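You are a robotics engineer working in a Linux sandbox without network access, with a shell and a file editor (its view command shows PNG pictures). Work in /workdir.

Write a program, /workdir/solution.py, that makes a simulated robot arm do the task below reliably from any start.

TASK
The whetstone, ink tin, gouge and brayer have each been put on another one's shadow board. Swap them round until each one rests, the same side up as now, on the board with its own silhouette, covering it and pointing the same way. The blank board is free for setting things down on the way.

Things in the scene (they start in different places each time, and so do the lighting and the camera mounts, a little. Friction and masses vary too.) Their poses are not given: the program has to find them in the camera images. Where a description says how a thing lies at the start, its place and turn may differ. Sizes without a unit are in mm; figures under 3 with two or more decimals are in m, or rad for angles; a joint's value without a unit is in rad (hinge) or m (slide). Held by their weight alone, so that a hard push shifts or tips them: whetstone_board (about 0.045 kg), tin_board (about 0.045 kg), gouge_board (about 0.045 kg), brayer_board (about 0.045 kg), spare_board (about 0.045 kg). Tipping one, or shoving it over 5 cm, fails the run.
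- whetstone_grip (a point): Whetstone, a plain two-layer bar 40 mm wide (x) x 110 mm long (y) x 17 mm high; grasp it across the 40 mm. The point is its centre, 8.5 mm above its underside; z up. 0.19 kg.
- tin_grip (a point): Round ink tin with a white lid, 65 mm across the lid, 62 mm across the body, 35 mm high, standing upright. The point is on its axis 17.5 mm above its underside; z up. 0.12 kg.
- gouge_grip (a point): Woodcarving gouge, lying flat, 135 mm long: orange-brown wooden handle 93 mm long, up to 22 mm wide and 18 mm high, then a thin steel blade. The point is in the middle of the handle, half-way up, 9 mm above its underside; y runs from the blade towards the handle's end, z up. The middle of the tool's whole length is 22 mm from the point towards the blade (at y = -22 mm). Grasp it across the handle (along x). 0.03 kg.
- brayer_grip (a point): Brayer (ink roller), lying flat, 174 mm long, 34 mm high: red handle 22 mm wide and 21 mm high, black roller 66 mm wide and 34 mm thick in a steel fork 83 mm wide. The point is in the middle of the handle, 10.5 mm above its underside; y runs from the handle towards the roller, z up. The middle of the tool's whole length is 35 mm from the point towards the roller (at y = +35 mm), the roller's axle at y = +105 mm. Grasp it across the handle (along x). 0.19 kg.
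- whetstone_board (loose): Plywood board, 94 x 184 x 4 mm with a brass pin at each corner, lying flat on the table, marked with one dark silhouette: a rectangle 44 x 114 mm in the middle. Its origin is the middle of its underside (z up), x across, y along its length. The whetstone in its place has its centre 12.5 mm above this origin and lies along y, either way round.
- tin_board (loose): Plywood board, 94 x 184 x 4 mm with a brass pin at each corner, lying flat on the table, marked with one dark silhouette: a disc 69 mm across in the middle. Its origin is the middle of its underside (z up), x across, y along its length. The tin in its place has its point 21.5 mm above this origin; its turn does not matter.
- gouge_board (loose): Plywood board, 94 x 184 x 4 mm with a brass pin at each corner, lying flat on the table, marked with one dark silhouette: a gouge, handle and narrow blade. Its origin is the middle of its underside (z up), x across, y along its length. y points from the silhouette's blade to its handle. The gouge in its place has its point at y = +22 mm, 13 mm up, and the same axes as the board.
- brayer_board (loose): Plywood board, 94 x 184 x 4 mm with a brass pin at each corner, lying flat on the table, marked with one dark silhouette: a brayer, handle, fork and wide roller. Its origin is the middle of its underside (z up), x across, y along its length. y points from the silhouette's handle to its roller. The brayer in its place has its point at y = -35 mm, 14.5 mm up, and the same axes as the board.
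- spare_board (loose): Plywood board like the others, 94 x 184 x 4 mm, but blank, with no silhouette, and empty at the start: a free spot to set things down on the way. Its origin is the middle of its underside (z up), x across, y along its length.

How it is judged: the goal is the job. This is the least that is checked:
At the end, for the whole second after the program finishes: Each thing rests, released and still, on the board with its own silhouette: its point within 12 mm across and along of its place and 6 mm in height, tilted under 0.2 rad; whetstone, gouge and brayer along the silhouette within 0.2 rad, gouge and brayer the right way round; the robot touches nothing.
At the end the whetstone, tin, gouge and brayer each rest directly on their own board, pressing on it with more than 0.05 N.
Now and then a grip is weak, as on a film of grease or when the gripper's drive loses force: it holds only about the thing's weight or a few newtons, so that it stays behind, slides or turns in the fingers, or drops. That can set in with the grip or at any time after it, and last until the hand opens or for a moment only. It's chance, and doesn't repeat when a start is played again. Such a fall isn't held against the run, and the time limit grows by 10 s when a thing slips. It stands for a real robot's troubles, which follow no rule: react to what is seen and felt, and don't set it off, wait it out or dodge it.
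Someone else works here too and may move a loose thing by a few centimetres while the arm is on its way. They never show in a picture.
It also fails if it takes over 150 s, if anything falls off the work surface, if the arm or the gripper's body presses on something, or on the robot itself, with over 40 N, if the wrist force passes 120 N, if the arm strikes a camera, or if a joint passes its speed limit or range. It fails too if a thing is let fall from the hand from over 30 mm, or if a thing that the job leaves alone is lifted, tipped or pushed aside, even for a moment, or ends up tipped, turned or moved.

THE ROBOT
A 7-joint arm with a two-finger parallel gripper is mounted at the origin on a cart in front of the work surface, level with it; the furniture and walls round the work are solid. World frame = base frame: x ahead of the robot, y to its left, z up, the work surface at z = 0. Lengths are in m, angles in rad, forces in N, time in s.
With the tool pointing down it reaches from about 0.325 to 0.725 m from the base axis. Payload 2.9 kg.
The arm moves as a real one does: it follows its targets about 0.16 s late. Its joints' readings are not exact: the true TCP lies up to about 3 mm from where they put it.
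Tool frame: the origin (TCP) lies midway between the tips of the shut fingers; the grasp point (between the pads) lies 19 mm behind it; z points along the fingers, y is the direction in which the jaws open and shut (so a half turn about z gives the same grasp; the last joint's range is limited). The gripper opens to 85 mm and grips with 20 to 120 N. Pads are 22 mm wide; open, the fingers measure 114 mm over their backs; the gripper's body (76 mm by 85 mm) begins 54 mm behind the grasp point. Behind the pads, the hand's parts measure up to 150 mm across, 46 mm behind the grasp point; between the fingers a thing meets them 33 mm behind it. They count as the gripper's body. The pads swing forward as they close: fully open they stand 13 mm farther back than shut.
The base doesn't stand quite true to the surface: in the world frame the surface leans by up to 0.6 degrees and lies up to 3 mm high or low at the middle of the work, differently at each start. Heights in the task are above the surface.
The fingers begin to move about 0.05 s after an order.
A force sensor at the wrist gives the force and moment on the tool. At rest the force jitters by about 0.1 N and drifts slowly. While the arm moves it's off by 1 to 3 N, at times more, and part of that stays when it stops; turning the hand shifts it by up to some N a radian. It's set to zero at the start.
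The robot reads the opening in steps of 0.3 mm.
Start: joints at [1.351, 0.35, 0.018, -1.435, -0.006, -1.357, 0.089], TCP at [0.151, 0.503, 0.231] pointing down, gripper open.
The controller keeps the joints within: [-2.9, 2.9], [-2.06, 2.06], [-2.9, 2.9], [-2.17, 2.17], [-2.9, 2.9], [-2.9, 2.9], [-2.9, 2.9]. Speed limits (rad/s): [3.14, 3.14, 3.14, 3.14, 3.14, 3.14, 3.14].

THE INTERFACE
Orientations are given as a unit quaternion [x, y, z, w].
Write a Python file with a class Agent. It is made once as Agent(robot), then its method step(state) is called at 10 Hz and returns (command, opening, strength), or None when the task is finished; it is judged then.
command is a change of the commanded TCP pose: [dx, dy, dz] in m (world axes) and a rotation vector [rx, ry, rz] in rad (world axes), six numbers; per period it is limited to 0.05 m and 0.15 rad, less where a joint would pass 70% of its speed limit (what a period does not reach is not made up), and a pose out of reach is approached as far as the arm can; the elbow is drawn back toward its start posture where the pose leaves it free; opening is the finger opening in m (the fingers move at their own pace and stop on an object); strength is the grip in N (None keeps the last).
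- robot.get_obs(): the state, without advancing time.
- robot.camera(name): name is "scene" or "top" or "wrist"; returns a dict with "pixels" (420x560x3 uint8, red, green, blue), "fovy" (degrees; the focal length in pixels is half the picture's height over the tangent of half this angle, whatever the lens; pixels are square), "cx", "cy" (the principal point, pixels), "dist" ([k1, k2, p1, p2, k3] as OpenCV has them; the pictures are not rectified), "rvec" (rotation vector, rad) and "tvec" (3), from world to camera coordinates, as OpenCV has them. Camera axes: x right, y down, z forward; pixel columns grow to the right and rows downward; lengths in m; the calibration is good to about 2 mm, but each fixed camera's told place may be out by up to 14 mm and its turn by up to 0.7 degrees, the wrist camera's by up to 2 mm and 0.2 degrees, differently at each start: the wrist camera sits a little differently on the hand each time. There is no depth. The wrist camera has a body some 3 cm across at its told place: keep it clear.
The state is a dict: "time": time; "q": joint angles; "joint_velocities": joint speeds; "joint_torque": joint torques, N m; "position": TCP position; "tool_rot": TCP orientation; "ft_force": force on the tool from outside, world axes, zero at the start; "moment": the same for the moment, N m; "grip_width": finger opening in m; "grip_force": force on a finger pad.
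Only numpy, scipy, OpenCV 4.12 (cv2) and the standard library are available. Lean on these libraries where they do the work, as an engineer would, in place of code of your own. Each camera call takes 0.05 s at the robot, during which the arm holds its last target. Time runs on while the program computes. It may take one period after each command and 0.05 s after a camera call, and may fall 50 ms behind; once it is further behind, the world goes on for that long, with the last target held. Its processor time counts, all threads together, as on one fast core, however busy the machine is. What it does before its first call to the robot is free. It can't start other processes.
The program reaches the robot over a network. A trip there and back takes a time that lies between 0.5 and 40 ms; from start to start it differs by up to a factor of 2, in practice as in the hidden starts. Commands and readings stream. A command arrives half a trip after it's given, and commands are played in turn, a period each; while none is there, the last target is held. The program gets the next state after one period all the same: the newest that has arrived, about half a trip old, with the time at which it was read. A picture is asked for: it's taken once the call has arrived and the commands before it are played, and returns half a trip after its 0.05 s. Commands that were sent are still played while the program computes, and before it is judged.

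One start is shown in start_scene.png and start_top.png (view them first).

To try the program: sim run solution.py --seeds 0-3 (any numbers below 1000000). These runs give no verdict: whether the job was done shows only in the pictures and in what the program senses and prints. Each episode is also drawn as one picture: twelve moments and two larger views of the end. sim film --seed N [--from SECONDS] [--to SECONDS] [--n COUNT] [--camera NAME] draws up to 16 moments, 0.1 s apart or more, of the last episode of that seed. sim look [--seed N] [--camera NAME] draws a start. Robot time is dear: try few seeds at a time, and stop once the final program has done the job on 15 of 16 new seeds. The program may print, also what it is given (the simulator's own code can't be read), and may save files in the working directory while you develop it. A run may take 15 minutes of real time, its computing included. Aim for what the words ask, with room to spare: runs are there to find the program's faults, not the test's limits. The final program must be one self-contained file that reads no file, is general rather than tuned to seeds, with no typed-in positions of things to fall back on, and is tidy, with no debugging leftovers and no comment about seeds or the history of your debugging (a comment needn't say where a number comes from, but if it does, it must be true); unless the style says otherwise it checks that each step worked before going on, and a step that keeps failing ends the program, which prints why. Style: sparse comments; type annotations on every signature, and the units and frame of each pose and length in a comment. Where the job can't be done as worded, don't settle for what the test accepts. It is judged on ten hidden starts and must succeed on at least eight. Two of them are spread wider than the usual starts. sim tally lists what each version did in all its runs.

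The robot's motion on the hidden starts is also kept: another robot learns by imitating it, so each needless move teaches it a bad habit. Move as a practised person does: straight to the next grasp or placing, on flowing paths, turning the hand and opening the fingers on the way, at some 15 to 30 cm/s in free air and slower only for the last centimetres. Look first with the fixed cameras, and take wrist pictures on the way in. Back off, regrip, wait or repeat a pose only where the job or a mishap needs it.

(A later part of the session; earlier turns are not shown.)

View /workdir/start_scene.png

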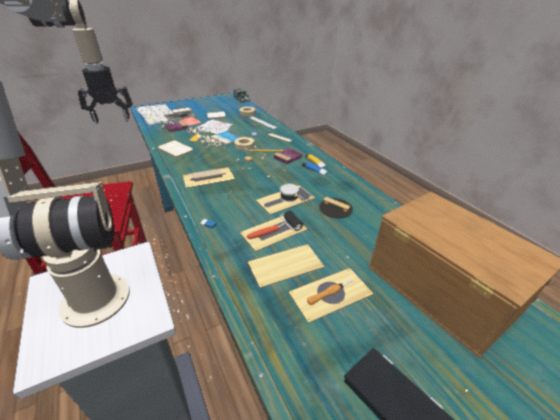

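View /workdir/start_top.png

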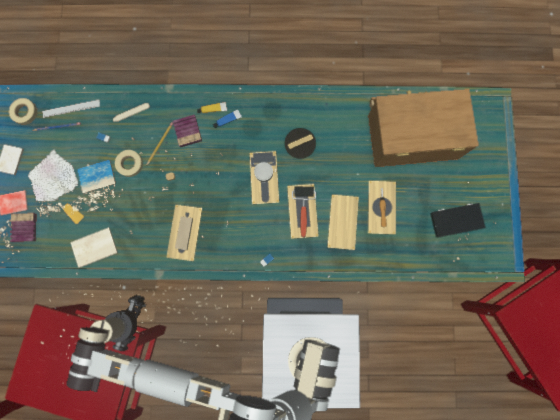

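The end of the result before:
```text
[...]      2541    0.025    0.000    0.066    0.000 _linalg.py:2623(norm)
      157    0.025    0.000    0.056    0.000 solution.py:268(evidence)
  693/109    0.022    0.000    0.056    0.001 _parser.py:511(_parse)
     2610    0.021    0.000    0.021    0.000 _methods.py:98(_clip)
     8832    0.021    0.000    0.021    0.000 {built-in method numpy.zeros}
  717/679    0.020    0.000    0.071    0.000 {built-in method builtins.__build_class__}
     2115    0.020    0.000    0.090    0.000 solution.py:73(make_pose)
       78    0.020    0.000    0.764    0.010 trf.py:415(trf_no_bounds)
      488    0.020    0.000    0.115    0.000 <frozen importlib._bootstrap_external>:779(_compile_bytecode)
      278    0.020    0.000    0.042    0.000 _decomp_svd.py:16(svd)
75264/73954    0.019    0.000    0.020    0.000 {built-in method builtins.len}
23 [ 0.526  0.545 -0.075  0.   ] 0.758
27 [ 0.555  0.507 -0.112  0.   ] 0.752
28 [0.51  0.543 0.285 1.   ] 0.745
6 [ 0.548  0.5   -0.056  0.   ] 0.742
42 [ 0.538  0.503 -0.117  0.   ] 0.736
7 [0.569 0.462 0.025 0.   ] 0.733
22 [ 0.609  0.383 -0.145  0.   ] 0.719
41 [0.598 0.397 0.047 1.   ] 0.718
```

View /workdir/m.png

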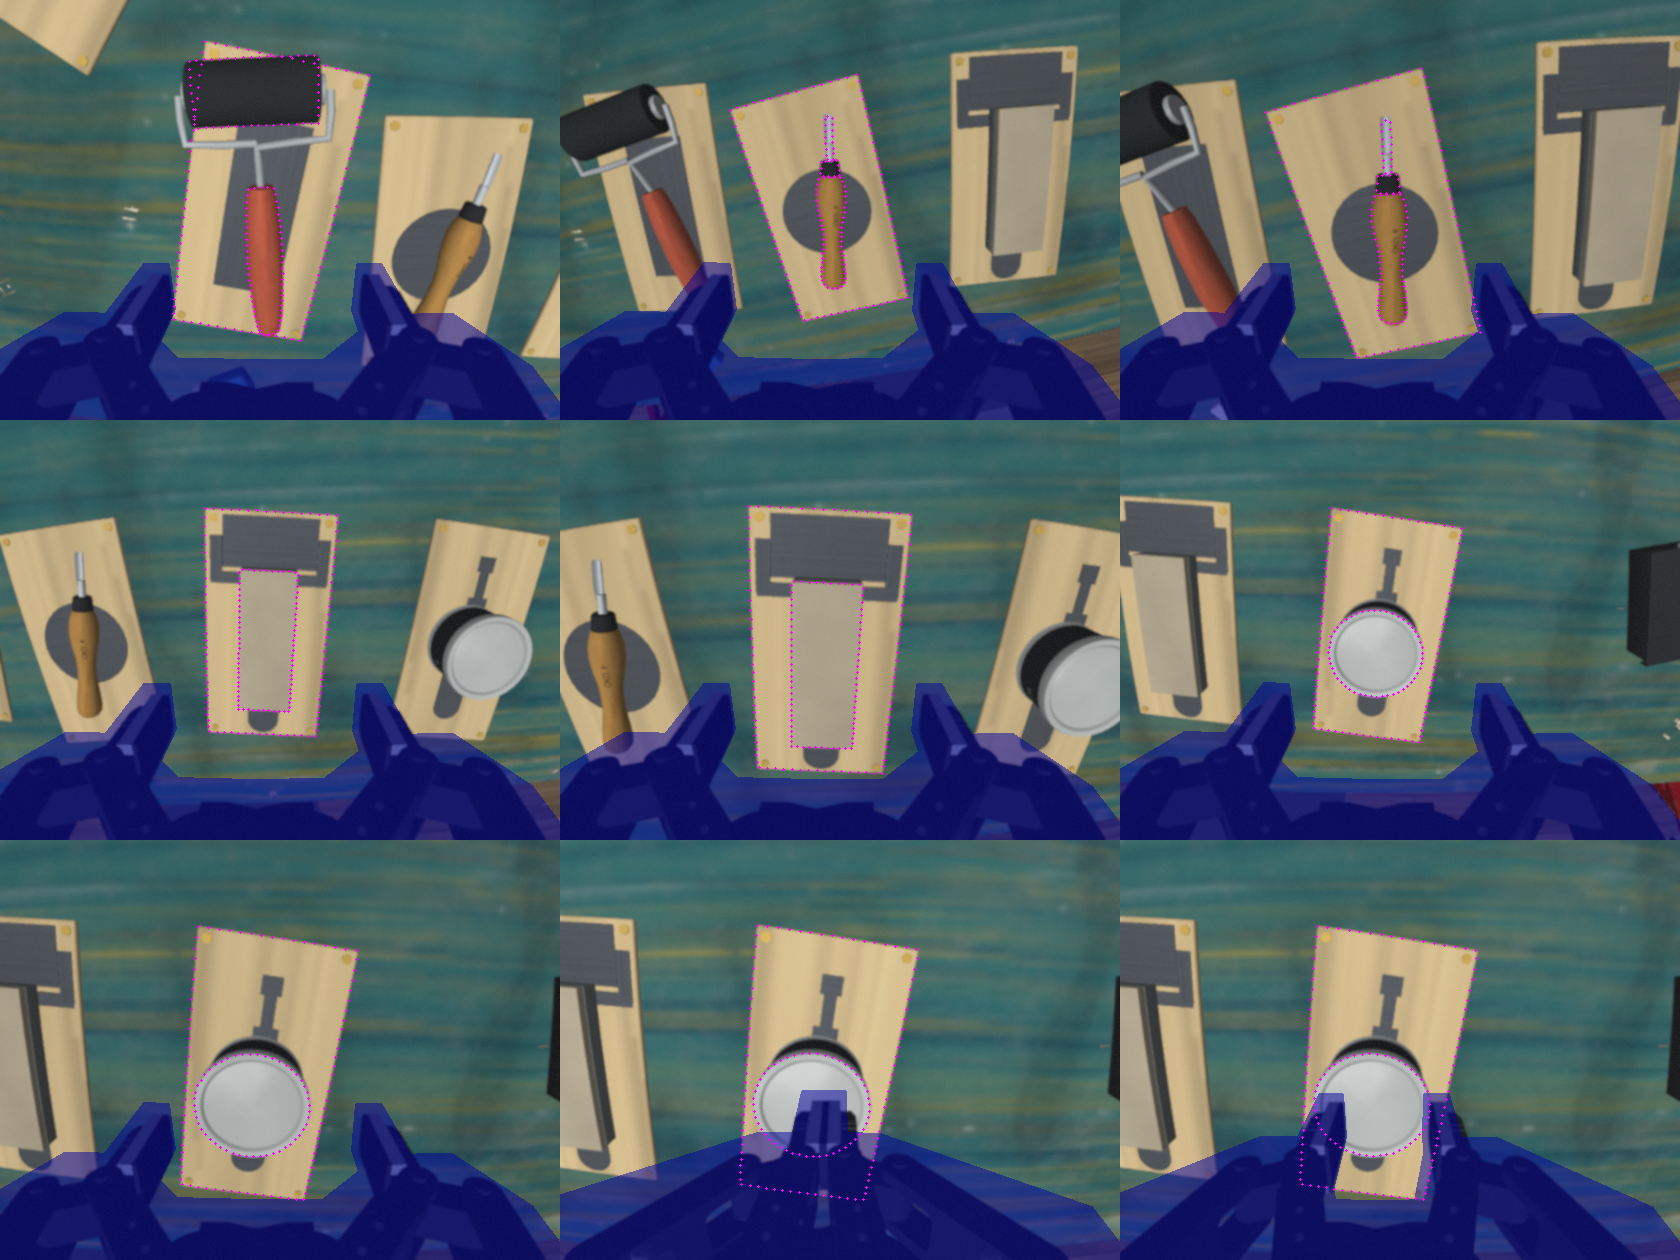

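```bash
cd /workdir; cat > dev/tail.py <<'E'


import pickle as _pk, time as _tm, zlib as _z
class _Rob:
    def __init__(s,r,a): s.r=r; s.a=a
    def get_obs(s): return s.r.get_obs()
    def camera(s,n):
        c=s.r.camera(n); s.a.pics.append((len(s.a.log),n,c,s.r.get_obs())); return c
_Base=Agent
class Agent(_Base):
    def __init__(s,r):
        s.log=[];s.pics=[];s.ev=[]
        super().__init__(_Rob(r,s))
        g=globals()
        for nm in('locate','locate_held','fit'):
            def w(*a,_f=g[nm],_n=nm):
                r=_f(*a); sh=a[1]
                s.ev.append((len(s.log),len(s.pics)-1,_n,'board' if sh is BOARD else [k for k in KINDS if KINDS[k].shape is sh][0],a[2].copy(),copy.deepcopy(r))); return r
            g[nm]=w
    def step(s,st):
        t=_tm.process_time()
        try: r=super().step(st)
        except Exception:
            import traceback; print(traceback.format_exc()); r=None
        g=s.job; names=[]
        while g is not None and hasattr(g,'gi_code'): names.append(g.gi_code.co_name); g=g.gi_yieldfrom
        s.log.append(dict(st=st,r=r,cpu=_tm.process_time()-t,target=s.arm.target.copy(),offset=s.arm.offset.copy(),where='/'.join(names[2:] or names),grip=s.grip.copy()))
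        if r is None:
            for n in('top','scene'): s.robot.camera(n)
            tag='%04d'%(_z.crc32(s.log[0]['st']['q'].tobytes())%10000)
            print('log',tag)
            _pk.dump((s.log,s.pics,s.ev,s.to_tool),open(f'/workdir/data/run_{tag}.pkl','wb'))
        return r
E
cat > dev/go.sh <<'E'
cd /workdir; cat solution.py dev/tail.py > dev/logged.py; sim run dev/logged.py --seeds $1
E
cat > dev/show.py <<'E'
import sys,pickle,numpy as np
from scipy.spatial.transform import Rotation as R
np.set_printoptions(precision=1,suppress=True,linewidth=220,floatmode='fixed',sign=' ')
log,pics,ev,tt=pickle.load(open(f'/workdir/data/run_{sys.argv[1]}.pkl','rb'))
a,b=(float(sys.argv[2]),float(sys.argv[3])) if len(sys.argv)>2 else (0,999)
hd=lambda p:np.arctan2(p[1,0],p[0,0])
for i,l in enumerate(log):
    s=l['st']
    if not a<=s['time']<=b: continue
    print('%.2f'%s['time'],l['where'][:18].ljust(18),'T',l['target'][:3]*1e3,'%.2f'%l['target'][3],'M',s['position']*1e3,'o',l['offset'][:3]*1e3,'F',s['ft_force'],'w%.1f f%.0f'%(s['grip_width']*1e3,s['grip_force']),'cpu%d'%(l['cpu']*1e3))
    for e in ev:
        if e[0]==i:
            if e[2]=='fit': sh=e[5][1]; continue
            if e[5] is None: print('      #%d'%e[1],e[2],e[3],None); continue
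            d=np.linalg.inv(e[4])@e[5]
            print('      #%d'%e[1],e[2],e[3],'%.2f'%sh,e[5][:3,3]*1e3,'h%.3f p%.3f'%(hd(e[5]),-e[5][2,0]),'delta',d[:3,3]*1e3,'%.3f'%hd(d))
E
bash dev/go.sh 0
```

```text
seed 0: ran (41.28 s, 0.17 s of it while the program computed)
  peaks (forces smoothed over 0.04 s; joint_speed as a share of its limit): {'wrist_N': 16.09, 'joint_speed': 0.29}
  printed:
    27.2 s: the tin is no longer in the fingers
    done: every thing is on its own board
    log 3819
seed 0 drawn, picture: /workdir/pics/film_4_0.png
1 run
```

View /workdir/pics/film_4_0.png

```bash
cd /workdir; python3 dev/show.py 3819 0 16
```

```bash
cd /workdir; python3 dev/show.py 3819 16 34
```

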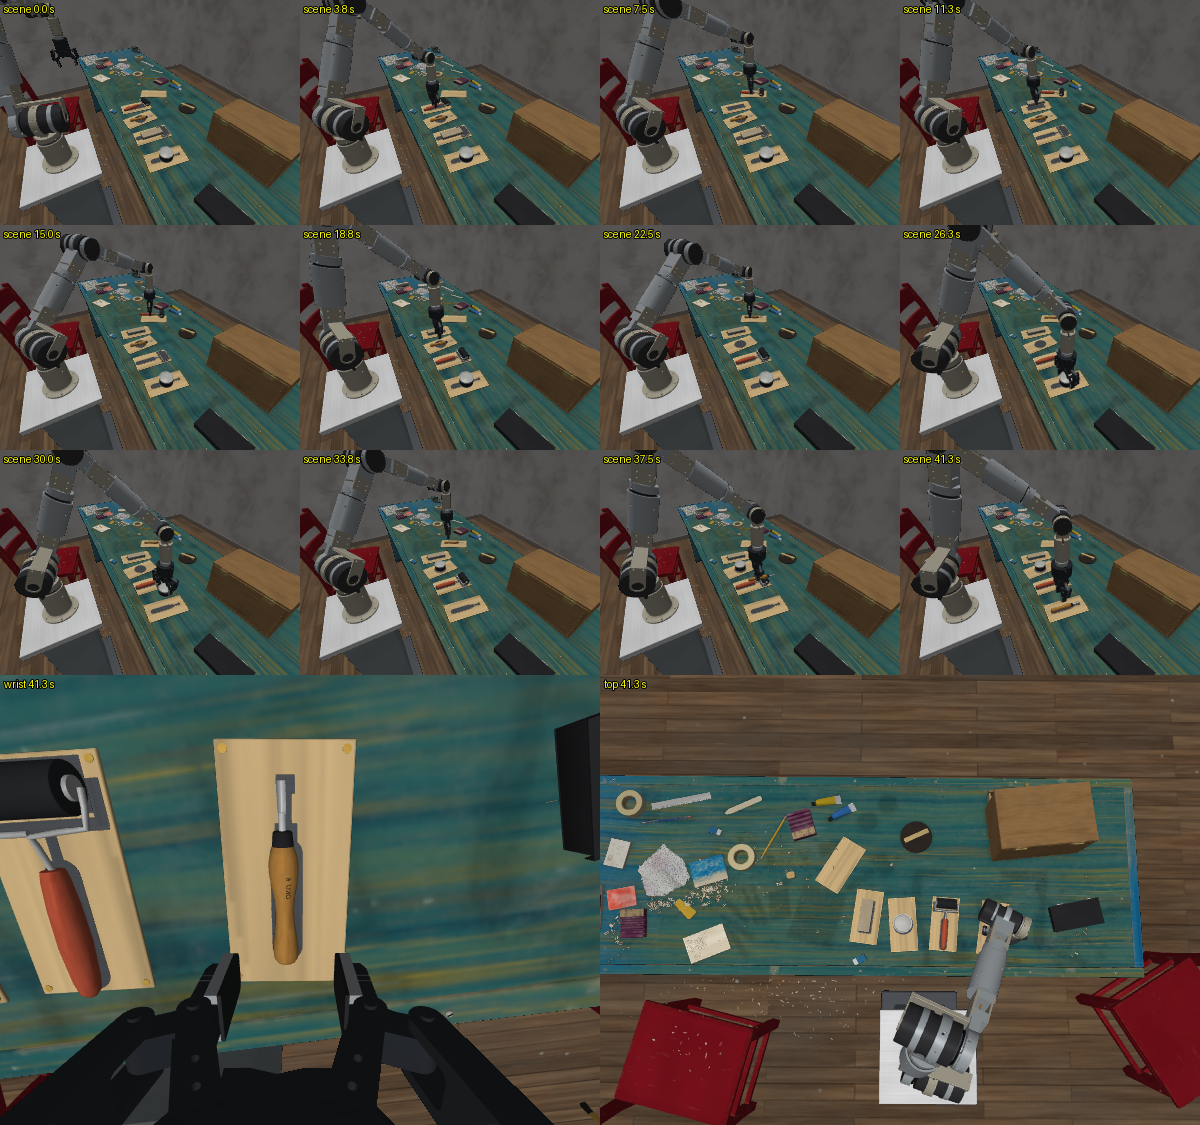

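```text
0.00 pick/travel        T [ 151.1  499.2  225.0] 1.27 M [ 149.1  501.2  225.8] o [ 0.0  0.0  0.0] F [ 0.0  0.0  0.0] w85.5 f0 cpu954
0.38 pick/travel        T [ 157.0  493.6  222.4] 1.25 M [ 149.3  501.2  226.0] o [-0.3  0.4  0.2] F [-0.2 -0.2  0.7] w79.9 f0 cpu0
0.48 pick/travel        T [ 167.0  484.1  218.1] 1.21 M [ 150.0  501.1  226.2] o [-1.0  1.1  0.7] F [-0.1 -0.1  0.6] w66.2 f0 cpu0
0.58 pick/travel        T [ 180.9  470.8  212.1] 1.16 M [ 153.0  498.3  225.4] o [-1.2  1.4  1.0] F [-2.3  1.1  0.1] w51.7 f0 cpu1
0.68 pick/travel        T [ 197.7  454.8  204.9] 1.09 M [ 164.1  489.4  222.9] o [-1.0  1.3  1.1] F [-1.2  0.7  0.8] w49.9 f0 cpu0
0.78 pick/travel        T [ 214.6  438.7  197.6] 1.03 M [ 177.1  477.5  218.3] o [-1.0  1.3  1.2] F [-1.2  0.5  1.0] w49.9 f0 cpu0
0.88 pick/travel        T [ 231.5  422.6  190.3] 0.97 M [ 192.8  463.2  212.2] o [-0.9  1.3  1.3] F [-0.6 -0.3  0.3] w49.9 f0 cpu0
0.98 pick/travel        T [ 248.5  406.5  183.0] 0.90 M [ 209.3  447.6  205.2] o [-0.9  1.3  1.3] F [-0.4 -0.3 -0.1] w49.9 f0 cpu3
1.08 pick/travel        T [ 265.4  390.4  175.7] 0.84 M [ 225.9  431.8  198.0] o [-0.9  1.2  1.4] F [-0.1  0.9  0.9] w49.9 f0 cpu1
1.18 pick/travel        T [ 282.3  374.3  168.4] 0.77 M [ 242.8  415.8  190.8] o [-0.8  1.2  1.5] F [ 0.4 -0.2  0.6] w49.9 f0 cpu0
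1.28 pick/travel        T [ 299.2  358.2  161.1] 0.71 M [ 259.6  399.7  183.5] o [-0.8  1.2  1.5] F [-0.7  0.2  0.6] w49.9 f0 cpu0
1.38 pick/travel        T [ 316.1  342.0  153.8] 0.64 M [ 276.5  383.8  177.5] o [-0.8  1.2  1.6] F [ 0.7  1.2  0.4] w49.9 f0 cpu0
1.48 pick/travel        T [ 333.0  325.9  146.5] 0.58 M [ 293.6  367.9  171.9] o [-0.7  1.2  1.7] F [ 0.5  0.3  1.2] w49.9 f0 cpu0
1.58 pick/travel        T [ 350.0  309.8  139.2] 0.51 M [ 310.4  351.9  164.9] o [-0.7  1.2  1.9] F [ 0.3  0.6  0.9] w49.9 f0 cpu0
1.68 pick/travel        T [ 366.9  293.7  131.9] 0.45 M [ 327.3  335.9  157.6] o [-0.7  1.2  2.0] F [-0.0 -0.1  0.4] w49.9 f0 cpu3
1.78 pick/travel        T [ 383.8  277.6  124.6] 0.39 M [ 344.1  319.8  150.1] o [-0.6  1.2  2.1] F [-0.9  0.4  0.3] w49.9 f0 cpu3
1.88 pick/travel        T [ 400.7  261.5  117.3] 0.32 M [ 361.0  303.8  142.8] o [-0.6  1.2  2.3] F [ 0.7 -0.2  0.3] w49.9 f0 cpu2
1.98 pick/travel        T [ 414.6  245.0  109.4] 0.26 M [ 377.2  287.1  134.7] o [-0.6  1.2  2.4] F [ 0.5 -0.3  0.7] w49.9 f0 cpu113
      #2 locate board 0.82 [ 457.7  207.5    4.7] h-0.142 p-0.000 delta [-9.5 -2.8  0.7] 0.004
      #2 locate brayer 0.87 [ 460.1  205.0    4.7] h0.092 p-0.000 delta [ 0.7 -0.3  0.0] -0.005
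2.13 pick/travel        T [ 427.4  229.7   97.9] 0.19 M [ 398.4  260.8  123.4] o [-0.6  1.2  2.5] F [ 0.7 -0.8  0.7] w49.9 f0 cpu0
2.23 pick/travel        T [ 437.8  217.6   83.1] 0.15 M [ 409.6  248.4  116.4] o [-0.6  1.2  2.6] F [ 0.2  0.2  1.0] w49.9 f0 cpu0
2.33 pick/travel        T [ 444.9  209.6   66.1] 0.11 M [ 420.4  237.0  106.7] o [-0.6  1.2  2.7] F [ 0.6  0.6  0.8] w49.9 f0 cpu0
2.43 pick/travel        T [ 448.7  205.8   49.4] 0.10 M [ 432.6  225.0   94.6] o [-0.6  1.1  2.7] F [ 0.7 -0.0  0.1] w49.9 f0 cpu121
      #3 locate board 0.72 [ 458.4  208.0    5.5] h-0.144 p-0.000 delta [ 0.7  0.6  0.8] -0.002
      #3 locate brayer 0.93 [ 460.5  205.8    5.5] h0.093 p-0.000 delta [ 0.5  0.7  0.0] 0.001
2.58 pick/travel        T [ 450.1  204.7   34.9] 0.09 M [ 448.3  207.5   76.7] o [-0.5  1.1  2.7] F [ 1.4 -2.7  1.4] w49.9 f0 cpu2
2.68 pick/travel        T [ 450.3  204.7   23.4] 0.09 M [ 450.7  206.3   61.9] o [-0.3  1.1  2.8] F [ 0.3 -0.1 -0.0] w49.9 f0 cpu2
2.78 pick/travel        T [ 450.4  204.8   15.2] 0.09 M [ 452.4  204.9   47.4] o [-0.0  1.0  2.8] F [ 1.2 -0.2 -0.5] w49.9 f0 cpu0
2.88 pick/travel        T [ 450.5  204.9   10.8] 0.09 M [ 453.2  203.8   34.5] o [ 0.5  0.9  2.8] F [ 0.8 -1.0  0.4] w49.9 f0 cpu1
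2.98 pick/travel        T [ 450.5  204.9    8.6] 0.09 M [ 452.6  204.6   24.3] o [ 0.8  0.9  2.9] F [ 0.4 -0.5  0.4] w49.9 f0 cpu1
3.08 pick               T [ 450.5  204.9    8.5] 0.09 M [ 451.7  205.7   17.5] o [ 0.9  1.1  3.0] F [ 0.9  0.2  0.4] w49.9 f0 cpu0
3.18 pick               T [ 450.5  204.9    8.5] 0.09 M [ 451.0  206.4   13.5] o [ 0.9  1.3  3.2] F [ 0.4 -0.6  0.1] w49.9 f0 cpu0
3.28 pick               T [ 450.5  204.9    8.5] 0.09 M [ 450.9  206.5   12.0] o [ 1.0  1.6  3.6] F [ 0.4 -0.4  0.7] w49.9 f0 cpu0
3.38 pick               T [ 450.5  204.9    8.5] 0.09 M [ 450.6  206.5   10.8] o [ 1.0  1.8  3.9] F [ 0.3 -0.4  0.4] w44.3 f0 cpu0
3.48 pick               T [ 450.5  204.9    8.5] 0.09 M [ 450.1  206.4    9.8] o [ 0.9  2.1  4.0] F [ 0.2 -0.1  0.6] w29.1 f0 cpu0
3.58 pick               T [ 450.5  204.9    8.5] 0.09 M [ 449.9  206.2    9.7] o [ 0.9  2.1  4.0] F [-0.1  0.3 10.3] w16.9 f88 cpu0
3.68 put                T [ 450.5  204.9   12.0] 0.09 M [ 449.8  206.2    9.6] o [ 0.7  2.3  4.2] F [-1.6 -1.1 16.2] w16.9 f88 cpu1
3.78 put                T [ 450.5  204.9   22.2] 0.09 M [ 449.8  206.2    9.6] o [ 0.6  2.5  4.4] F [-0.2 -0.6 11.5] w16.9 f88 cpu0
3.88 put                T [ 452.8  206.1   38.2] 0.09 M [ 449.7  206.2   10.1] o [ 0.5  2.7  4.4] F [ 0.8 -0.4 -2.0] w16.9 f88 cpu0
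3.98 put                T [ 461.4  211.0   52.2] 0.05 M [ 447.6  204.9   16.0] o [-0.0  2.6  4.5] F [ 0.3  0.1 -2.0] w16.9 f88 cpu0
4.08 put                T [ 476.9  219.8   61.9] -0.00 M [ 448.6  204.3   28.1] o [-0.3  2.5  4.5] F [ 0.3 -1.4 -1.8] w16.9 f88 cpu0
4.18 put                T [ 496.6  231.3   69.1] -0.07 M [ 456.4  208.2   41.9] o [-0.2  2.5  4.5] F [-0.0 -1.5 -1.5] w16.9 f88 cpu134
      #4 locate_held brayer 0.40 [ 469.3  207.7   31.2] h0.050 p-0.104 delta [ 2.3  0.1 -6.5] -0.011
4.33 put                T [ 516.6  243.1   72.5] -0.14 M [ 473.3  217.8   59.7] o [-0.2  2.5  4.5] F [-0.6 -0.7 -1.4] w16.9 f88 cpu0
4.43 put                T [ 536.8  254.7   74.2] -0.21 M [ 487.9  226.3   66.8] o [-0.3  2.5  4.4] F [-0.5 -0.4 -1.5] w16.9 f88 cpu1
4.53 put                T [ 557.1  266.4   75.1] -0.29 M [ 506.1  237.0   71.8] o [-0.3  2.5  4.5] F [ 0.7  0.3 -2.0] w16.9 f88 cpu0
4.63 put                T [ 577.0  278.5   76.1] -0.36 M [ 525.5  248.4   74.8] o [-0.3  2.5  4.7] F [ 0.9 -0.2 -1.9] w16.9 f88 cpu215
      #5 locate_held brayer 0.42 [ 538.8  244.9   62.9] h-0.188 p-0.146 delta [ 0.6  0.1 -1.4] 0.000
      #5 locate board 0.48 [ 637.9  301.6    5.8] h-0.560 p-0.000 delta [-1.3  1.1  1.8] -0.003
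4.79 put                T [ 594.8  289.3   74.4] -0.43 M [ 551.4  263.4   76.9] o [-0.3  2.5  5.0] F [ 0.2 -0.6 -2.0] w16.9 f88 cpu0
4.89 put                T [ 609.7  298.3   69.0] -0.48 M [ 567.3  273.0   77.4] o [-0.3  2.4  5.2] F [ 0.5 -0.7 -1.2] w16.9 f88 cpu0
4.99 put                T [ 606.8  300.2   74.2] -0.48 M [ 584.5  283.5   76.4] o [-0.3  2.4  5.4] F [ 1.4 -0.4 -1.2] w16.9 f88 cpu142
      #6 locate_held brayer 0.42 [ 606.3  273.6   57.6] h-0.399 p-0.423 delta [ 9.1  0.3 -8.4] -0.000
      #6 locate board 0.49 [ 637.0  302.3    5.9] h-0.560 p-0.000 delta [-1.2  0.1  0.2] 0.000
5.14 put                T [ 603.9  301.9   79.1] -0.48 M [ 603.0  294.7   71.8] o [-0.4  2.4  5.6] F [ 0.3 -0.6 -3.5] w16.9 f88 cpu0
5.24 put                T [ 613.2  309.4   72.3] -0.52 M [ 606.1  296.7   73.7] o [-0.5  2.2  5.7] F [ 0.9 -0.8 -1.9] w16.9 f88 cpu0
5.34 put                T [ 618.0  313.3   61.3] -0.54 M [ 607.1  298.4   76.8] o [-0.1  1.9  5.7] F [-1.4 -1.5 -1.1] w16.9 f88 cpu0
5.44 put                T [ 619.0  314.4   50.3] -0.55 M [ 612.2  304.4   74.2] o [ 0.5  2.0  5.2] F [ 0.4 -0.7 -0.8] w16.9 f88 cpu0
5.54 put                T [ 618.9  314.5   42.1] -0.55 M [ 615.5  309.9   65.9] o [ 0.5  2.0  5.2] F [ 0.8 -0.3 -1.1] w16.9 f88 cpu1
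5.64 put                T [ 618.9  314.5   37.4] -0.55 M [ 616.6  314.0   55.9] o [ 0.3  2.0  5.1] F [-0.0 -0.6 -2.1] w16.9 f88 cpu0
5.74 put                T [ 618.9  314.4   35.1] -0.55 M [ 618.4  316.3   48.4] o [ 0.3  2.3  5.1] F [ 0.6 -0.5 -1.6] w16.9 f88 cpu0
5.84 put                T [ 619.0  314.4   34.1] -0.55 M [ 621.3  316.1   43.7] o [ 0.3  2.3  5.1] F [ 1.2 -0.6 -1.8] w16.9 f88 cpu0
5.94 put                T [ 619.0  314.4   33.1] -0.55 M [ 621.0  315.0   39.1] o [ 0.3  2.3  5.1] F [ 0.8 -0.6 -2.0] w16.9 f88 cpu0
6.04 put                T [ 619.0  314.4   32.9] -0.55 M [ 620.7  314.3   36.5] o [ 0.3  2.3  5.1] F [ 0.6 -0.5 -1.7] w16.9 f88 cpu0
6.14 put                T [ 619.0  314.4   32.9] -0.55 M [ 620.7  314.0   34.8] o [ 0.3  2.3  5.1] F [ 0.3 -0.4 -1.8] w16.9 f88 cpu0
6.24 put/release        T [ 619.0  314.4   32.9] -0.55 M [ 620.4  313.8   33.4] o [ 0.3  2.3  5.1] F [ 0.3 -0.5 -1.9] w16.9 f88 cpu0
6.34 put/release        T [ 619.0  314.4   32.9] -0.55 M [ 620.3  313.6   32.4] o [ 0.3  2.3  5.1] F [ 0.4 -0.5  0.3] w22.9 f0 cpu0
6.44 pick/travel        T [ 619.0  314.4   36.4] -0.55 M [ 620.3  313.4   31.6] o [ 0.5  2.1  4.9] F [ 0.3 -0.4  0.4] w37.7 f0 cpu7
6.54 pick/travel        T [ 619.0  314.4   46.5] -0.55 M [ 619.9  313.4   30.8] o [ 0.6  1.9  4.5] F [ 0.3 -0.6  0.7] w49.9 f0 cpu1
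6.64 pick/travel        T [ 617.6  311.5   62.3] -0.54 M [ 620.1  313.9   32.1] o [ 0.8  1.9  4.4] F [ 0.7 -0.5  0.0] w49.9 f0 cpu0
6.74 pick/travel        T [ 612.2  300.9   76.0] -0.53 M [ 618.6  313.3   39.6] o [ 0.7  1.7  4.4] F [ 0.1 -0.5  0.1] w49.9 f0 cpu0
6.84 pick/travel        T [ 602.4  281.7   85.5] -0.51 M [ 617.4  311.3   53.3] o [ 0.5  1.5  4.4] F [ 0.5 -0.6  0.1] w49.9 f0 cpu0
6.94 pick/travel        T [ 590.0  257.3   90.0] -0.48 M [ 616.2  305.2   70.4] o [ 0.5  1.4  4.4] F [ 0.9  0.3  1.7] w55.8 f0 cpu108
      #7 locate board 0.70 [ 636.7  302.6    5.3] h-0.559 p-0.000 delta [-0.4  0.1 -0.6] 0.001
      #7 locate brayer 0.86 [ 624.9  307.5    5.3] h-0.585 p-0.000 delta [-12.9  -2.0   0.0] -0.025
7.09 pick/travel        T [ 577.4  232.5   91.0] -0.45 M [ 606.3  286.3   84.8] o [ 0.5  1.4  4.5] F [ 0.5  0.3  1.3] w68.0 f0 cpu0
7.19 pick/travel        T [ 564.8  207.8   91.0] -0.43 M [ 596.9  269.6   89.7] o [ 0.6  1.4  4.5] F [ 0.4  0.8  1.5] w68.0 f0 cpu2
7.29 pick/travel        T [ 552.2  183.0   91.0] -0.40 M [ 586.4  246.4   92.8] o [ 0.6  1.4  4.7] F [-0.0 -0.7  0.4] w68.0 f0 cpu1
7.39 pick/travel        T [ 539.5  158.2   91.0] -0.37 M [ 574.5  222.2   94.0] o [ 0.6  1.4  5.2] F [ 0.2  0.1  2.0] w68.0 f0 cpu1
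7.49 pick/travel        T [ 526.9  133.4   91.0] -0.34 M [ 562.2  197.6   94.3] o [ 0.7  1.4  5.7] F [ 0.3  0.1  1.6] w68.0 f0 cpu2
7.59 pick/travel        T [ 514.3  108.6   91.0] -0.31 M [ 549.7  172.7   94.1] o [ 0.7  1.4  6.2] F [ 0.5 -0.4  0.3] w68.0 f0 cpu2
7.69 pick/travel        T [ 501.7   83.8   91.0] -0.28 M [ 537.2  147.8   93.8] o [ 0.7  1.4  6.6] F [-0.2 -0.1  1.0] w68.0 f0 cpu1
7.79 pick/travel        T [ 489.1   59.0   91.0] -0.26 M [ 524.7  122.9   93.4] o [ 0.7  1.4  6.9] F [ 0.5  0.1  0.9] w68.0 f0 cpu0
7.89 pick/travel        T [ 476.5   34.2   91.0] -0.23 M [ 512.1   97.9   93.0] o [ 0.7  1.4  7.2] F [ 1.0  0.3  1.1] w68.0 f0 cpu0
7.99 pick/travel        T [ 463.9    9.4   90.7] -0.20 M [ 499.6   73.0   92.7] o [ 0.7  1.4  7.4] F [-0.7 -1.0  0.4] w68.0 f0 cpu0
8.09 pick/travel        T [452.3 -14.9  86.7] -0.16 M [ 487.0   48.0   92.4] o [ 0.7  1.4  7.6] F [ 0.2  0.1  1.1] w68.0 f0 cpu100
      #8 locate board 0.68 [433.8 -59.6   2.2] h-0.097 p-0.000 delta [ 2.1  1.2 -1.8] 0.006
      #8 locate whetstone 0.84 [431.3 -60.0   2.2] h-0.096 p-0.000 delta [ 2.5 -0.7  0.0] 0.024
8.24 pick/travel        T [442.7 -35.6  77.3] -0.13 M [ 470.3   12.7   91.5] o [ 0.8  1.3  7.7] F [ 0.9 -0.4  1.2] w68.0 f0 cpu2
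8.34 pick/travel        T [435.9 -50.1  62.9] -0.11 M [460.5  -6.7  88.3] o [ 0.8  1.4  7.7] F [ 0.2 -1.0  1.9] w68.0 f0 cpu0
8.44 pick/travel        T [432.9 -57.3  46.9] -0.10 M [451.2 -24.8  81.1] o [ 0.9  1.4  7.7] F [-0.2 -0.9  1.1] w68.0 f0 cpu84
      #9 locate board 0.84 [434.9 -59.7   4.1] h-0.100 p-0.000 delta [ 1.1 -0.0  1.9] -0.003
      #9 locate whetstone 0.80 [432.8 -59.5   4.1] h-0.107 p-0.000 delta [ 1.5  0.6  0.0] -0.011
8.60 pick/travel        T [432.3 -59.5  32.4] -0.10 M [441.1 -49.8  68.8] o [ 1.1  1.3  7.8] F [ 0.1 -1.9  1.2] w68.0 f0 cpu3
8.70 pick/travel        T [432.6 -59.6  21.0] -0.10 M [438.4 -55.0  57.2] o [ 1.4  1.4  7.8] F [ 0.1 -0.7  1.0] w68.0 f0 cpu0
8.80 pick/travel        T [432.8 -59.6  12.8] -0.11 M [436.6 -58.8  44.0] o [ 2.0  1.4  7.9] F [ 0.7 -0.2  0.3] w68.0 f0 cpu0
8.90 pick/travel        T [432.9 -59.5   8.3] -0.11 M [435.6 -62.0  32.0] o [ 2.4  0.9  7.9] F [ 0.4 -1.0  0.4] w68.0 f0 cpu0
9.00 pick/travel        T [432.9 -59.5   6.1] -0.11 M [434.3 -63.1  20.8] o [ 2.6  0.3  8.0] F [ 0.2 -1.3  0.8] w68.0 f0 cpu2
9.10 pick               T [432.8 -59.5   6.1] -0.11 M [433.2 -61.5  12.6] o [ 2.6  0.1  8.0] F [ 0.1 -0.4  0.2] w68.0 f0 cpu1
9.20 pick               T [432.8 -59.5   6.1] -0.11 M [432.5 -60.1   7.6] o [ 2.5  0.1  8.0] F [ 0.5 -0.7  0.4] w68.0 f0 cpu1
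9.30 pick               T [432.8 -59.5   6.1] -0.11 M [432.1 -59.1   5.3] o [ 2.3  0.2  7.9] F [ 0.5 -0.5  0.5] w62.1 f0 cpu0
9.40 pick               T [432.8 -59.5   6.1] -0.11 M [432.1 -58.2   4.4] o [ 2.3  0.2  7.9] F [ 0.4 -0.4  0.7] w47.5 f0 cpu0
9.50 pick               T [432.8 -59.5   6.1] -0.11 M [433.5 -58.1   4.6] o [ 2.3  0.2  7.9] F [ 0.7 -1.3 15.3] w38.6 f67 cpu0
9.60 put                T [432.8 -59.5   9.4] -0.11 M [433.4 -58.1   4.6] o [ 2.5  0.5  7.6] F [ 0.8 -1.2 11.5] w38.6 f66 cpu1
9.70 put                T [432.8 -59.5  19.2] -0.11 M [433.5 -58.1   4.6] o [ 2.6  0.7  7.3] F [ 1.0 -0.9 11.3] w38.6 f66 cpu0
9.80 put                T [433.1 -56.7  34.6] -0.11 M [432.7 -58.0   4.7] o [ 2.5  1.0  7.1] F [ 2.4 -0.2 -0.4] w38.6 f65 cpu0
9.90 put                T [434.2 -45.4  48.2] -0.11 M [427.1 -56.9   9.5] o [ 1.4  1.4  7.0] F [-1.7 -0.1 -2.0] w38.6 f64 cpu0
10.00 put                T [436.2 -24.6  57.9] -0.11 M [428.6 -54.9  22.2] o [ 0.8  1.9  7.0] F [ 0.3 -0.7 -1.4] w38.6 f64 cpu1
10.10 put                T [ 438.2    2.6   62.4] -0.12 M [430.9 -46.8  35.5] o [ 0.6  2.0  7.0] F [ 0.9 -1.1 -0.7] w38.6 f64 cpu111
      #10 locate_held whetstone 0.40 [432.5 -48.4  36.1] h-0.113 p0.005 delta [ 2.3  0.1  1.2] 0.002
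10.25 put                T [ 440.2   30.4   63.3] -0.12 M [433.8 -27.1  49.4] o [ 0.4  2.0  6.9] F [-0.5 -0.5 -0.8] w38.6 f64 cpu0
10.35 put                T [ 442.5   58.3   63.1] -0.12 M [435.5 -10.5  54.5] o [ 0.1  2.0  6.7] F [ 0.2 -2.8 -1.2] w38.6 f64 cpu0
10.45 put                T [ 444.9   86.2   63.0] -0.13 M [ 438.0   15.9   57.1] o [-0.0  2.0  6.1] F [ 0.2  0.3 -1.6] w38.6 f65 cpu1
10.55 put                T [ 447.7  113.9   63.2] -0.13 M [ 440.9   43.3   59.8] o [ 0.0  2.0  5.6] F [ 0.9 -0.6 -0.7] w38.6 f64 cpu92
      #11 locate_held whetstone 0.29 [ 441.8   41.9   59.6] h-0.126 p0.022 delta [-0.8  0.2 -0.9] 0.001
10.70 put                T [ 450.4  141.1   62.7] -0.14 M [ 445.1   82.2   62.4] o [ 0.1  2.0  5.6] F [ 1.2 -0.2 -0.2] w38.6 f65 cpu0
10.80 put                T [ 452.8  165.1   59.8] -0.14 M [ 446.8  101.0   62.9] o [ 0.1  2.0  5.5] F [-0.4 -1.7 -0.8] w38.6 f65 cpu0
10.90 put                T [ 454.9  185.2   53.7] -0.14 M [ 449.8  124.7   62.7] o [ 0.1  2.0  5.5] F [ 1.3 -1.0 -1.1] w38.6 f65 cpu1
11.00 put                T [ 456.3  200.2   43.4] -0.15 M [ 451.6  151.6   60.7] o [ 0.2  2.0  5.4] F [ 0.8 -0.6 -1.2] w38.6 f65 cpu150
      #12 locate_held whetstone 0.00 [ 453.6  149.9   62.5] h-0.135 p-0.010 delta [ 1.2 -0.1  2.0] 0.004
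      #12 locate board 0.53 [ 459.0  208.5    5.7] h-0.148 p-0.000 delta [ 0.5  0.5  0.2] -0.004
11.15 put                T [ 457.0  208.1   30.5] -0.15 M [ 453.5  181.0   54.9] o [ 0.1  2.0  5.4] F [ 0.4 -0.7 -0.9] w38.6 f64 cpu0
11.25 put                T [ 457.2  210.0   19.0] -0.15 M [ 454.0  193.7   47.5] o [-0.2  2.0  5.4] F [ 0.2  0.2 -0.4] w38.6 f64 cpu1
11.35 put                T [ 457.2  210.1   10.7] -0.15 M [ 456.3  203.6   36.8] o [-0.3  2.0  5.4] F [ 0.2  0.2 -0.8] w38.6 f64 cpu0
11.45 put                T [ 457.2  210.1    6.2] -0.15 M [ 457.3  207.8   25.5] o [-0.2  1.9  5.4] F [ 0.2 -0.6 -2.1] w38.6 f64 cpu0
11.55 put                T [ 457.2  210.2    4.0] -0.15 M [ 458.8  210.0   16.6] o [ 0.1  1.9  5.4] F [ 0.4 -0.2 -1.5] w38.6 f64 cpu0
11.65 put                T [ 457.2  210.1    3.0] -0.15 M [ 460.2  211.4   10.9] o [ 0.1  1.9  5.4] F [ 0.6 -0.4 -0.8] w38.6 f64 cpu0
11.75 put                T [ 457.2  210.1    2.0] -0.15 M [ 460.7  212.4    7.5] o [ 0.1  1.9  5.4] F [ 0.9 -0.7 -1.0] w38.6 f64 cpu0
11.85 put/release        T [ 457.2  210.1    4.9] -0.15 M [ 460.2  212.1    5.9] o [ 0.1  1.9  5.4] F [ 0.0  1.0  5.9] w38.6 f65 cpu0
11.95 put/release        T [ 457.2  210.1    4.9] -0.15 M [ 460.2  211.5    4.6] o [ 0.1  1.9  5.4] F [ 1.3 -0.4 -0.6] w44.5 f0 cpu0
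12.05 pick/travel        T [ 457.2  210.1    8.4] -0.15 M [ 459.7  210.1    4.4] o [ 0.6  1.9  5.7] F [ 0.5 -0.4  0.1] w59.1 f0 cpu7
12.15 pick/travel        T [ 457.2  210.1   18.7] -0.15 M [ 459.6  210.0    4.5] o [ 1.0  1.9  5.6] F [ 0.7 -0.4  0.3] w68.0 f0 cpu1
12.25 pick/travel        T [ 457.5  210.4   36.0] -0.15 M [ 457.9  209.5    4.9] o [ 1.0  1.8  5.5] F [ 0.5  0.2 -0.5] w68.0 f0 cpu0
12.35 pick/travel        T [ 462.1  213.4   58.0] -0.17 M [ 455.1  208.3   11.5] o [ 0.6  1.4  5.5] F [ 0.8  0.1 -0.4] w68.0 f0 cpu4
12.45 pick/travel        T [ 472.6  220.1   75.2] -0.20 M [ 454.5  208.1   25.6] o [ 0.1  1.1  5.5] F [-0.7 -0.3  0.7] w68.0 f0 cpu1
12.55 pick/travel        T [ 490.0  231.3   87.2] -0.24 M [ 459.0  211.1   44.0] o [ 0.2  1.1  5.5] F [-0.1  0.2  1.2] w62.1 f0 cpu87
      #13 locate board 0.58 [ 458.3  208.2    4.6] h-0.145 p-0.000 delta [-0.7 -0.4 -1.1] 0.003
      #13 locate whetstone 0.99 [ 461.1  211.2    4.6] h-0.150 p-0.000 delta [ 1.6  3.0  0.0] -0.002
12.71 pick/travel        T [ 511.2  245.0   92.6] -0.30 M [ 470.8  218.8   67.2] o [ 0.2  1.1  5.5] F [-0.1 -1.0 -0.3] w49.9 f0 cpu0
12.81 pick/travel        T [ 532.8  259.0   93.3] -0.36 M [ 483.9  226.7   81.2] o [ 0.2  1.1  5.4] F [-0.3 -0.1  1.3] w49.9 f0 cpu1
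12.91 pick/travel        T [ 554.5  272.9   93.2] -0.42 M [ 502.0  237.2   89.5] o [ 0.2  1.1  5.4] F [ 0.3 -1.1  0.7] w49.9 f0 cpu2
13.01 pick/travel        T [ 576.2  286.3   90.3] -0.48 M [ 521.7  250.9   93.2] o [ 0.2  1.1  5.5] F [ 0.7 -1.7  0.9] w49.9 f0 cpu73
      #14 locate board 0.63 [ 637.5  301.6    6.0] h-0.562 p-0.000 delta [ 1.3 -0.4  0.6] -0.003
      #14 locate brayer 0.62 [ 625.9  306.2    6.0] h-0.588 p-0.000 delta [ 1.5 -0.5  0.0] -0.003
13.16 pick/travel        T [ 594.9  297.8   82.2] -0.53 M [ 547.8  270.0   94.4] o [ 0.2  1.1  5.7] F [ 0.5 -0.4  1.4] w49.9 f0 cpu0
13.26 pick/travel        T [ 608.2  306.0   68.4] -0.56 M [ 565.2  281.2   92.6] o [ 0.2  1.0  5.8] F [ 0.2 -0.2  1.0] w49.9 f0 cpu0
13.36 pick/travel        T [ 614.9  310.6   51.6] -0.58 M [ 583.5  292.8   86.6] o [ 0.2  1.1  5.9] F [ 1.3 -0.6  0.9] w49.9 f0 cpu106
      #15 locate board 0.93 [ 636.8  302.5    5.2] h-0.560 p-0.000 delta [-1.1  0.4 -0.8] 0.001
      #15 locate brayer 0.84 [ 625.3  307.3    5.2] h-0.582 p-0.000 delta [-1.0  0.6  0.0] 0.005
13.51 pick/travel        T [ 617.0  312.3   36.2] -0.58 M [ 602.4  304.5   72.2] o [ 0.1  1.1  5.9] F [ 0.4  0.1  1.0] w49.9 f0 cpu2
13.61 pick/travel        T [ 617.1  312.6   23.9] -0.58 M [ 608.7  308.6   60.0] o [ 0.0  1.0  5.9] F [ 0.1 -0.5  0.4] w49.9 f0 cpu0
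13.71 pick/travel        T [ 617.0  312.7   15.2] -0.58 M [ 613.4  311.6   45.3] o [-0.1  1.0  5.9] F [ 0.2 -0.5  0.4] w49.9 f0 cpu2
13.81 pick/travel        T [ 617.0  312.8   10.5] -0.58 M [ 616.0  313.0   31.8] o [-0.3  1.1  5.9] F [-0.2 -0.9  0.5] w49.9 f0 cpu2
13.91 pick/travel        T [ 617.0  312.8    8.2] -0.58 M [ 618.7  314.1   22.6] o [ 0.1  1.4  5.9] F [ 0.1 -0.8  0.5] w49.9 f0 cpu2
14.01 pick               T [ 617.0  312.8    8.2] -0.58 M [ 620.4  314.6   16.5] o [ 0.7  1.7  6.0] F [ 0.4 -0.5  1.0] w49.9 f0 cpu0
14.11 pick               T [ 617.0  312.8    8.2] -0.58 M [ 619.7  313.9   11.7] o [ 1.1  1.8  6.1] F [ 0.4 -0.4  0.7] w49.9 f0 cpu0
14.21 pick               T [ 617.0  312.8    8.2] -0.58 M [ 618.9  313.4    9.5] o [ 1.3  1.9  6.3] F [ 0.5 -0.6  0.8] w44.3 f0 cpu0
14.31 pick               T [ 617.0  312.8    8.2] -0.58 M [ 618.1  313.0    8.0] o [ 1.4  1.9  6.2] F [ 0.3 -0.5  0.7] w29.1 f0 cpu0
14.41 pick               T [ 617.0  312.8    8.2] -0.58 M [ 617.7  312.9    7.8] o [ 1.4  1.9  6.2] F [ 0.5 -0.7  2.0] w16.9 f88 cpu0
14.51 put                T [ 617.0  312.8   11.8] -0.58 M [ 617.7  312.8    7.8] o [ 1.5  1.9  6.1] F [  0.1   0.0  10.1] w16.9 f88 cpu0
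14.61 put                T [ 617.0  312.8   22.1] -0.58 M [ 617.7  312.8    7.7] o [ 1.7  1.9  6.0] F [ 0.0 -0.1 11.4] w16.9 f89 cpu0
14.71 put                T [ 615.3  309.6   38.1] -0.58 M [ 617.7  312.8    7.8] o [ 1.8  1.9  5.9] F [ 0.8 -0.8  4.4] w16.9 f88 cpu0
14.81 put                T [ 609.6  298.6   51.6] -0.56 M [ 614.9  311.7   10.9] o [ 1.3  1.7  5.8] F [ 0.5 -0.1 -3.1] w16.9 f88 cpu0
14.91 put                T [ 599.5  278.8   60.8] -0.54 M [ 613.4  309.8   25.1] o [ 0.9  1.5  5.7] F [-0.3 -0.5 -2.5] w16.9 f88 cpu0
15.01 put                T [ 586.6  254.6   67.4] -0.51 M [ 611.2  302.5   41.0] o [ 0.7  1.4  5.7] F [ 0.5 -0.3 -1.4] w16.9 f88 cpu89
      #16 locate_held brayer 0.39 [ 620.0  295.6   32.0] h-0.560 p-0.094 delta [ 1.7 -0.8 -6.4] 0.000
15.16 put                T [ 573.6  230.0   70.4] -0.47 M [ 600.7  282.7   56.0] o [ 0.7  1.4  5.7] F [-0.1  0.3 -1.8] w16.9 f88 cpu0
15.26 put                T [ 560.6  205.3   72.0] -0.44 M [ 591.6  265.9   62.1] o [ 0.8  1.4  5.6] F [ 0.3  0.1 -1.9] w16.9 f88 cpu0
15.36 put                T [ 547.7  180.5   72.9] -0.41 M [ 580.7  243.2   66.9] o [ 0.8  1.4  5.5] F [ 0.9 -0.9 -1.9] w16.9 f88 cpu1
15.46 put                T [ 534.8  155.7   73.2] -0.38 M [ 568.5  219.0   70.0] o [ 0.8  1.4  5.4] F [ 0.8  0.4 -1.0] w16.9 f88 cpu1
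15.56 put                T [ 521.9  130.9   73.4] -0.35 M [ 555.8  194.4   71.8] o [ 0.7  1.4  5.3] F [ 0.6 -1.3 -1.5] w16.9 f88 cpu134
      #17 locate_held brayer 0.41 [ 564.8  186.5   62.8] h-0.415 p-0.113 delta [ 0.4 -0.0 -0.1] 0.000
15.72 put                T [ 509.0  106.0   73.5] -0.31 M [ 539.2  158.3   73.1] o [ 0.8  1.4  5.3] F [ 1.3 -0.2 -1.0] w16.9 f88 cpu0
15.82 put                T [ 496.2   81.2   73.6] -0.28 M [ 528.8  137.2   73.4] o [ 0.8  1.4  5.3] F [ 0.9 -0.3 -1.6] w16.9 f88 cpu0
15.92 put                T [ 483.3   56.3   73.6] -0.25 M [ 516.4  115.6   73.7] o [ 0.8  1.4  5.4] F [ 1.5  0.0 -2.4] w16.9 f88 cpu1
```

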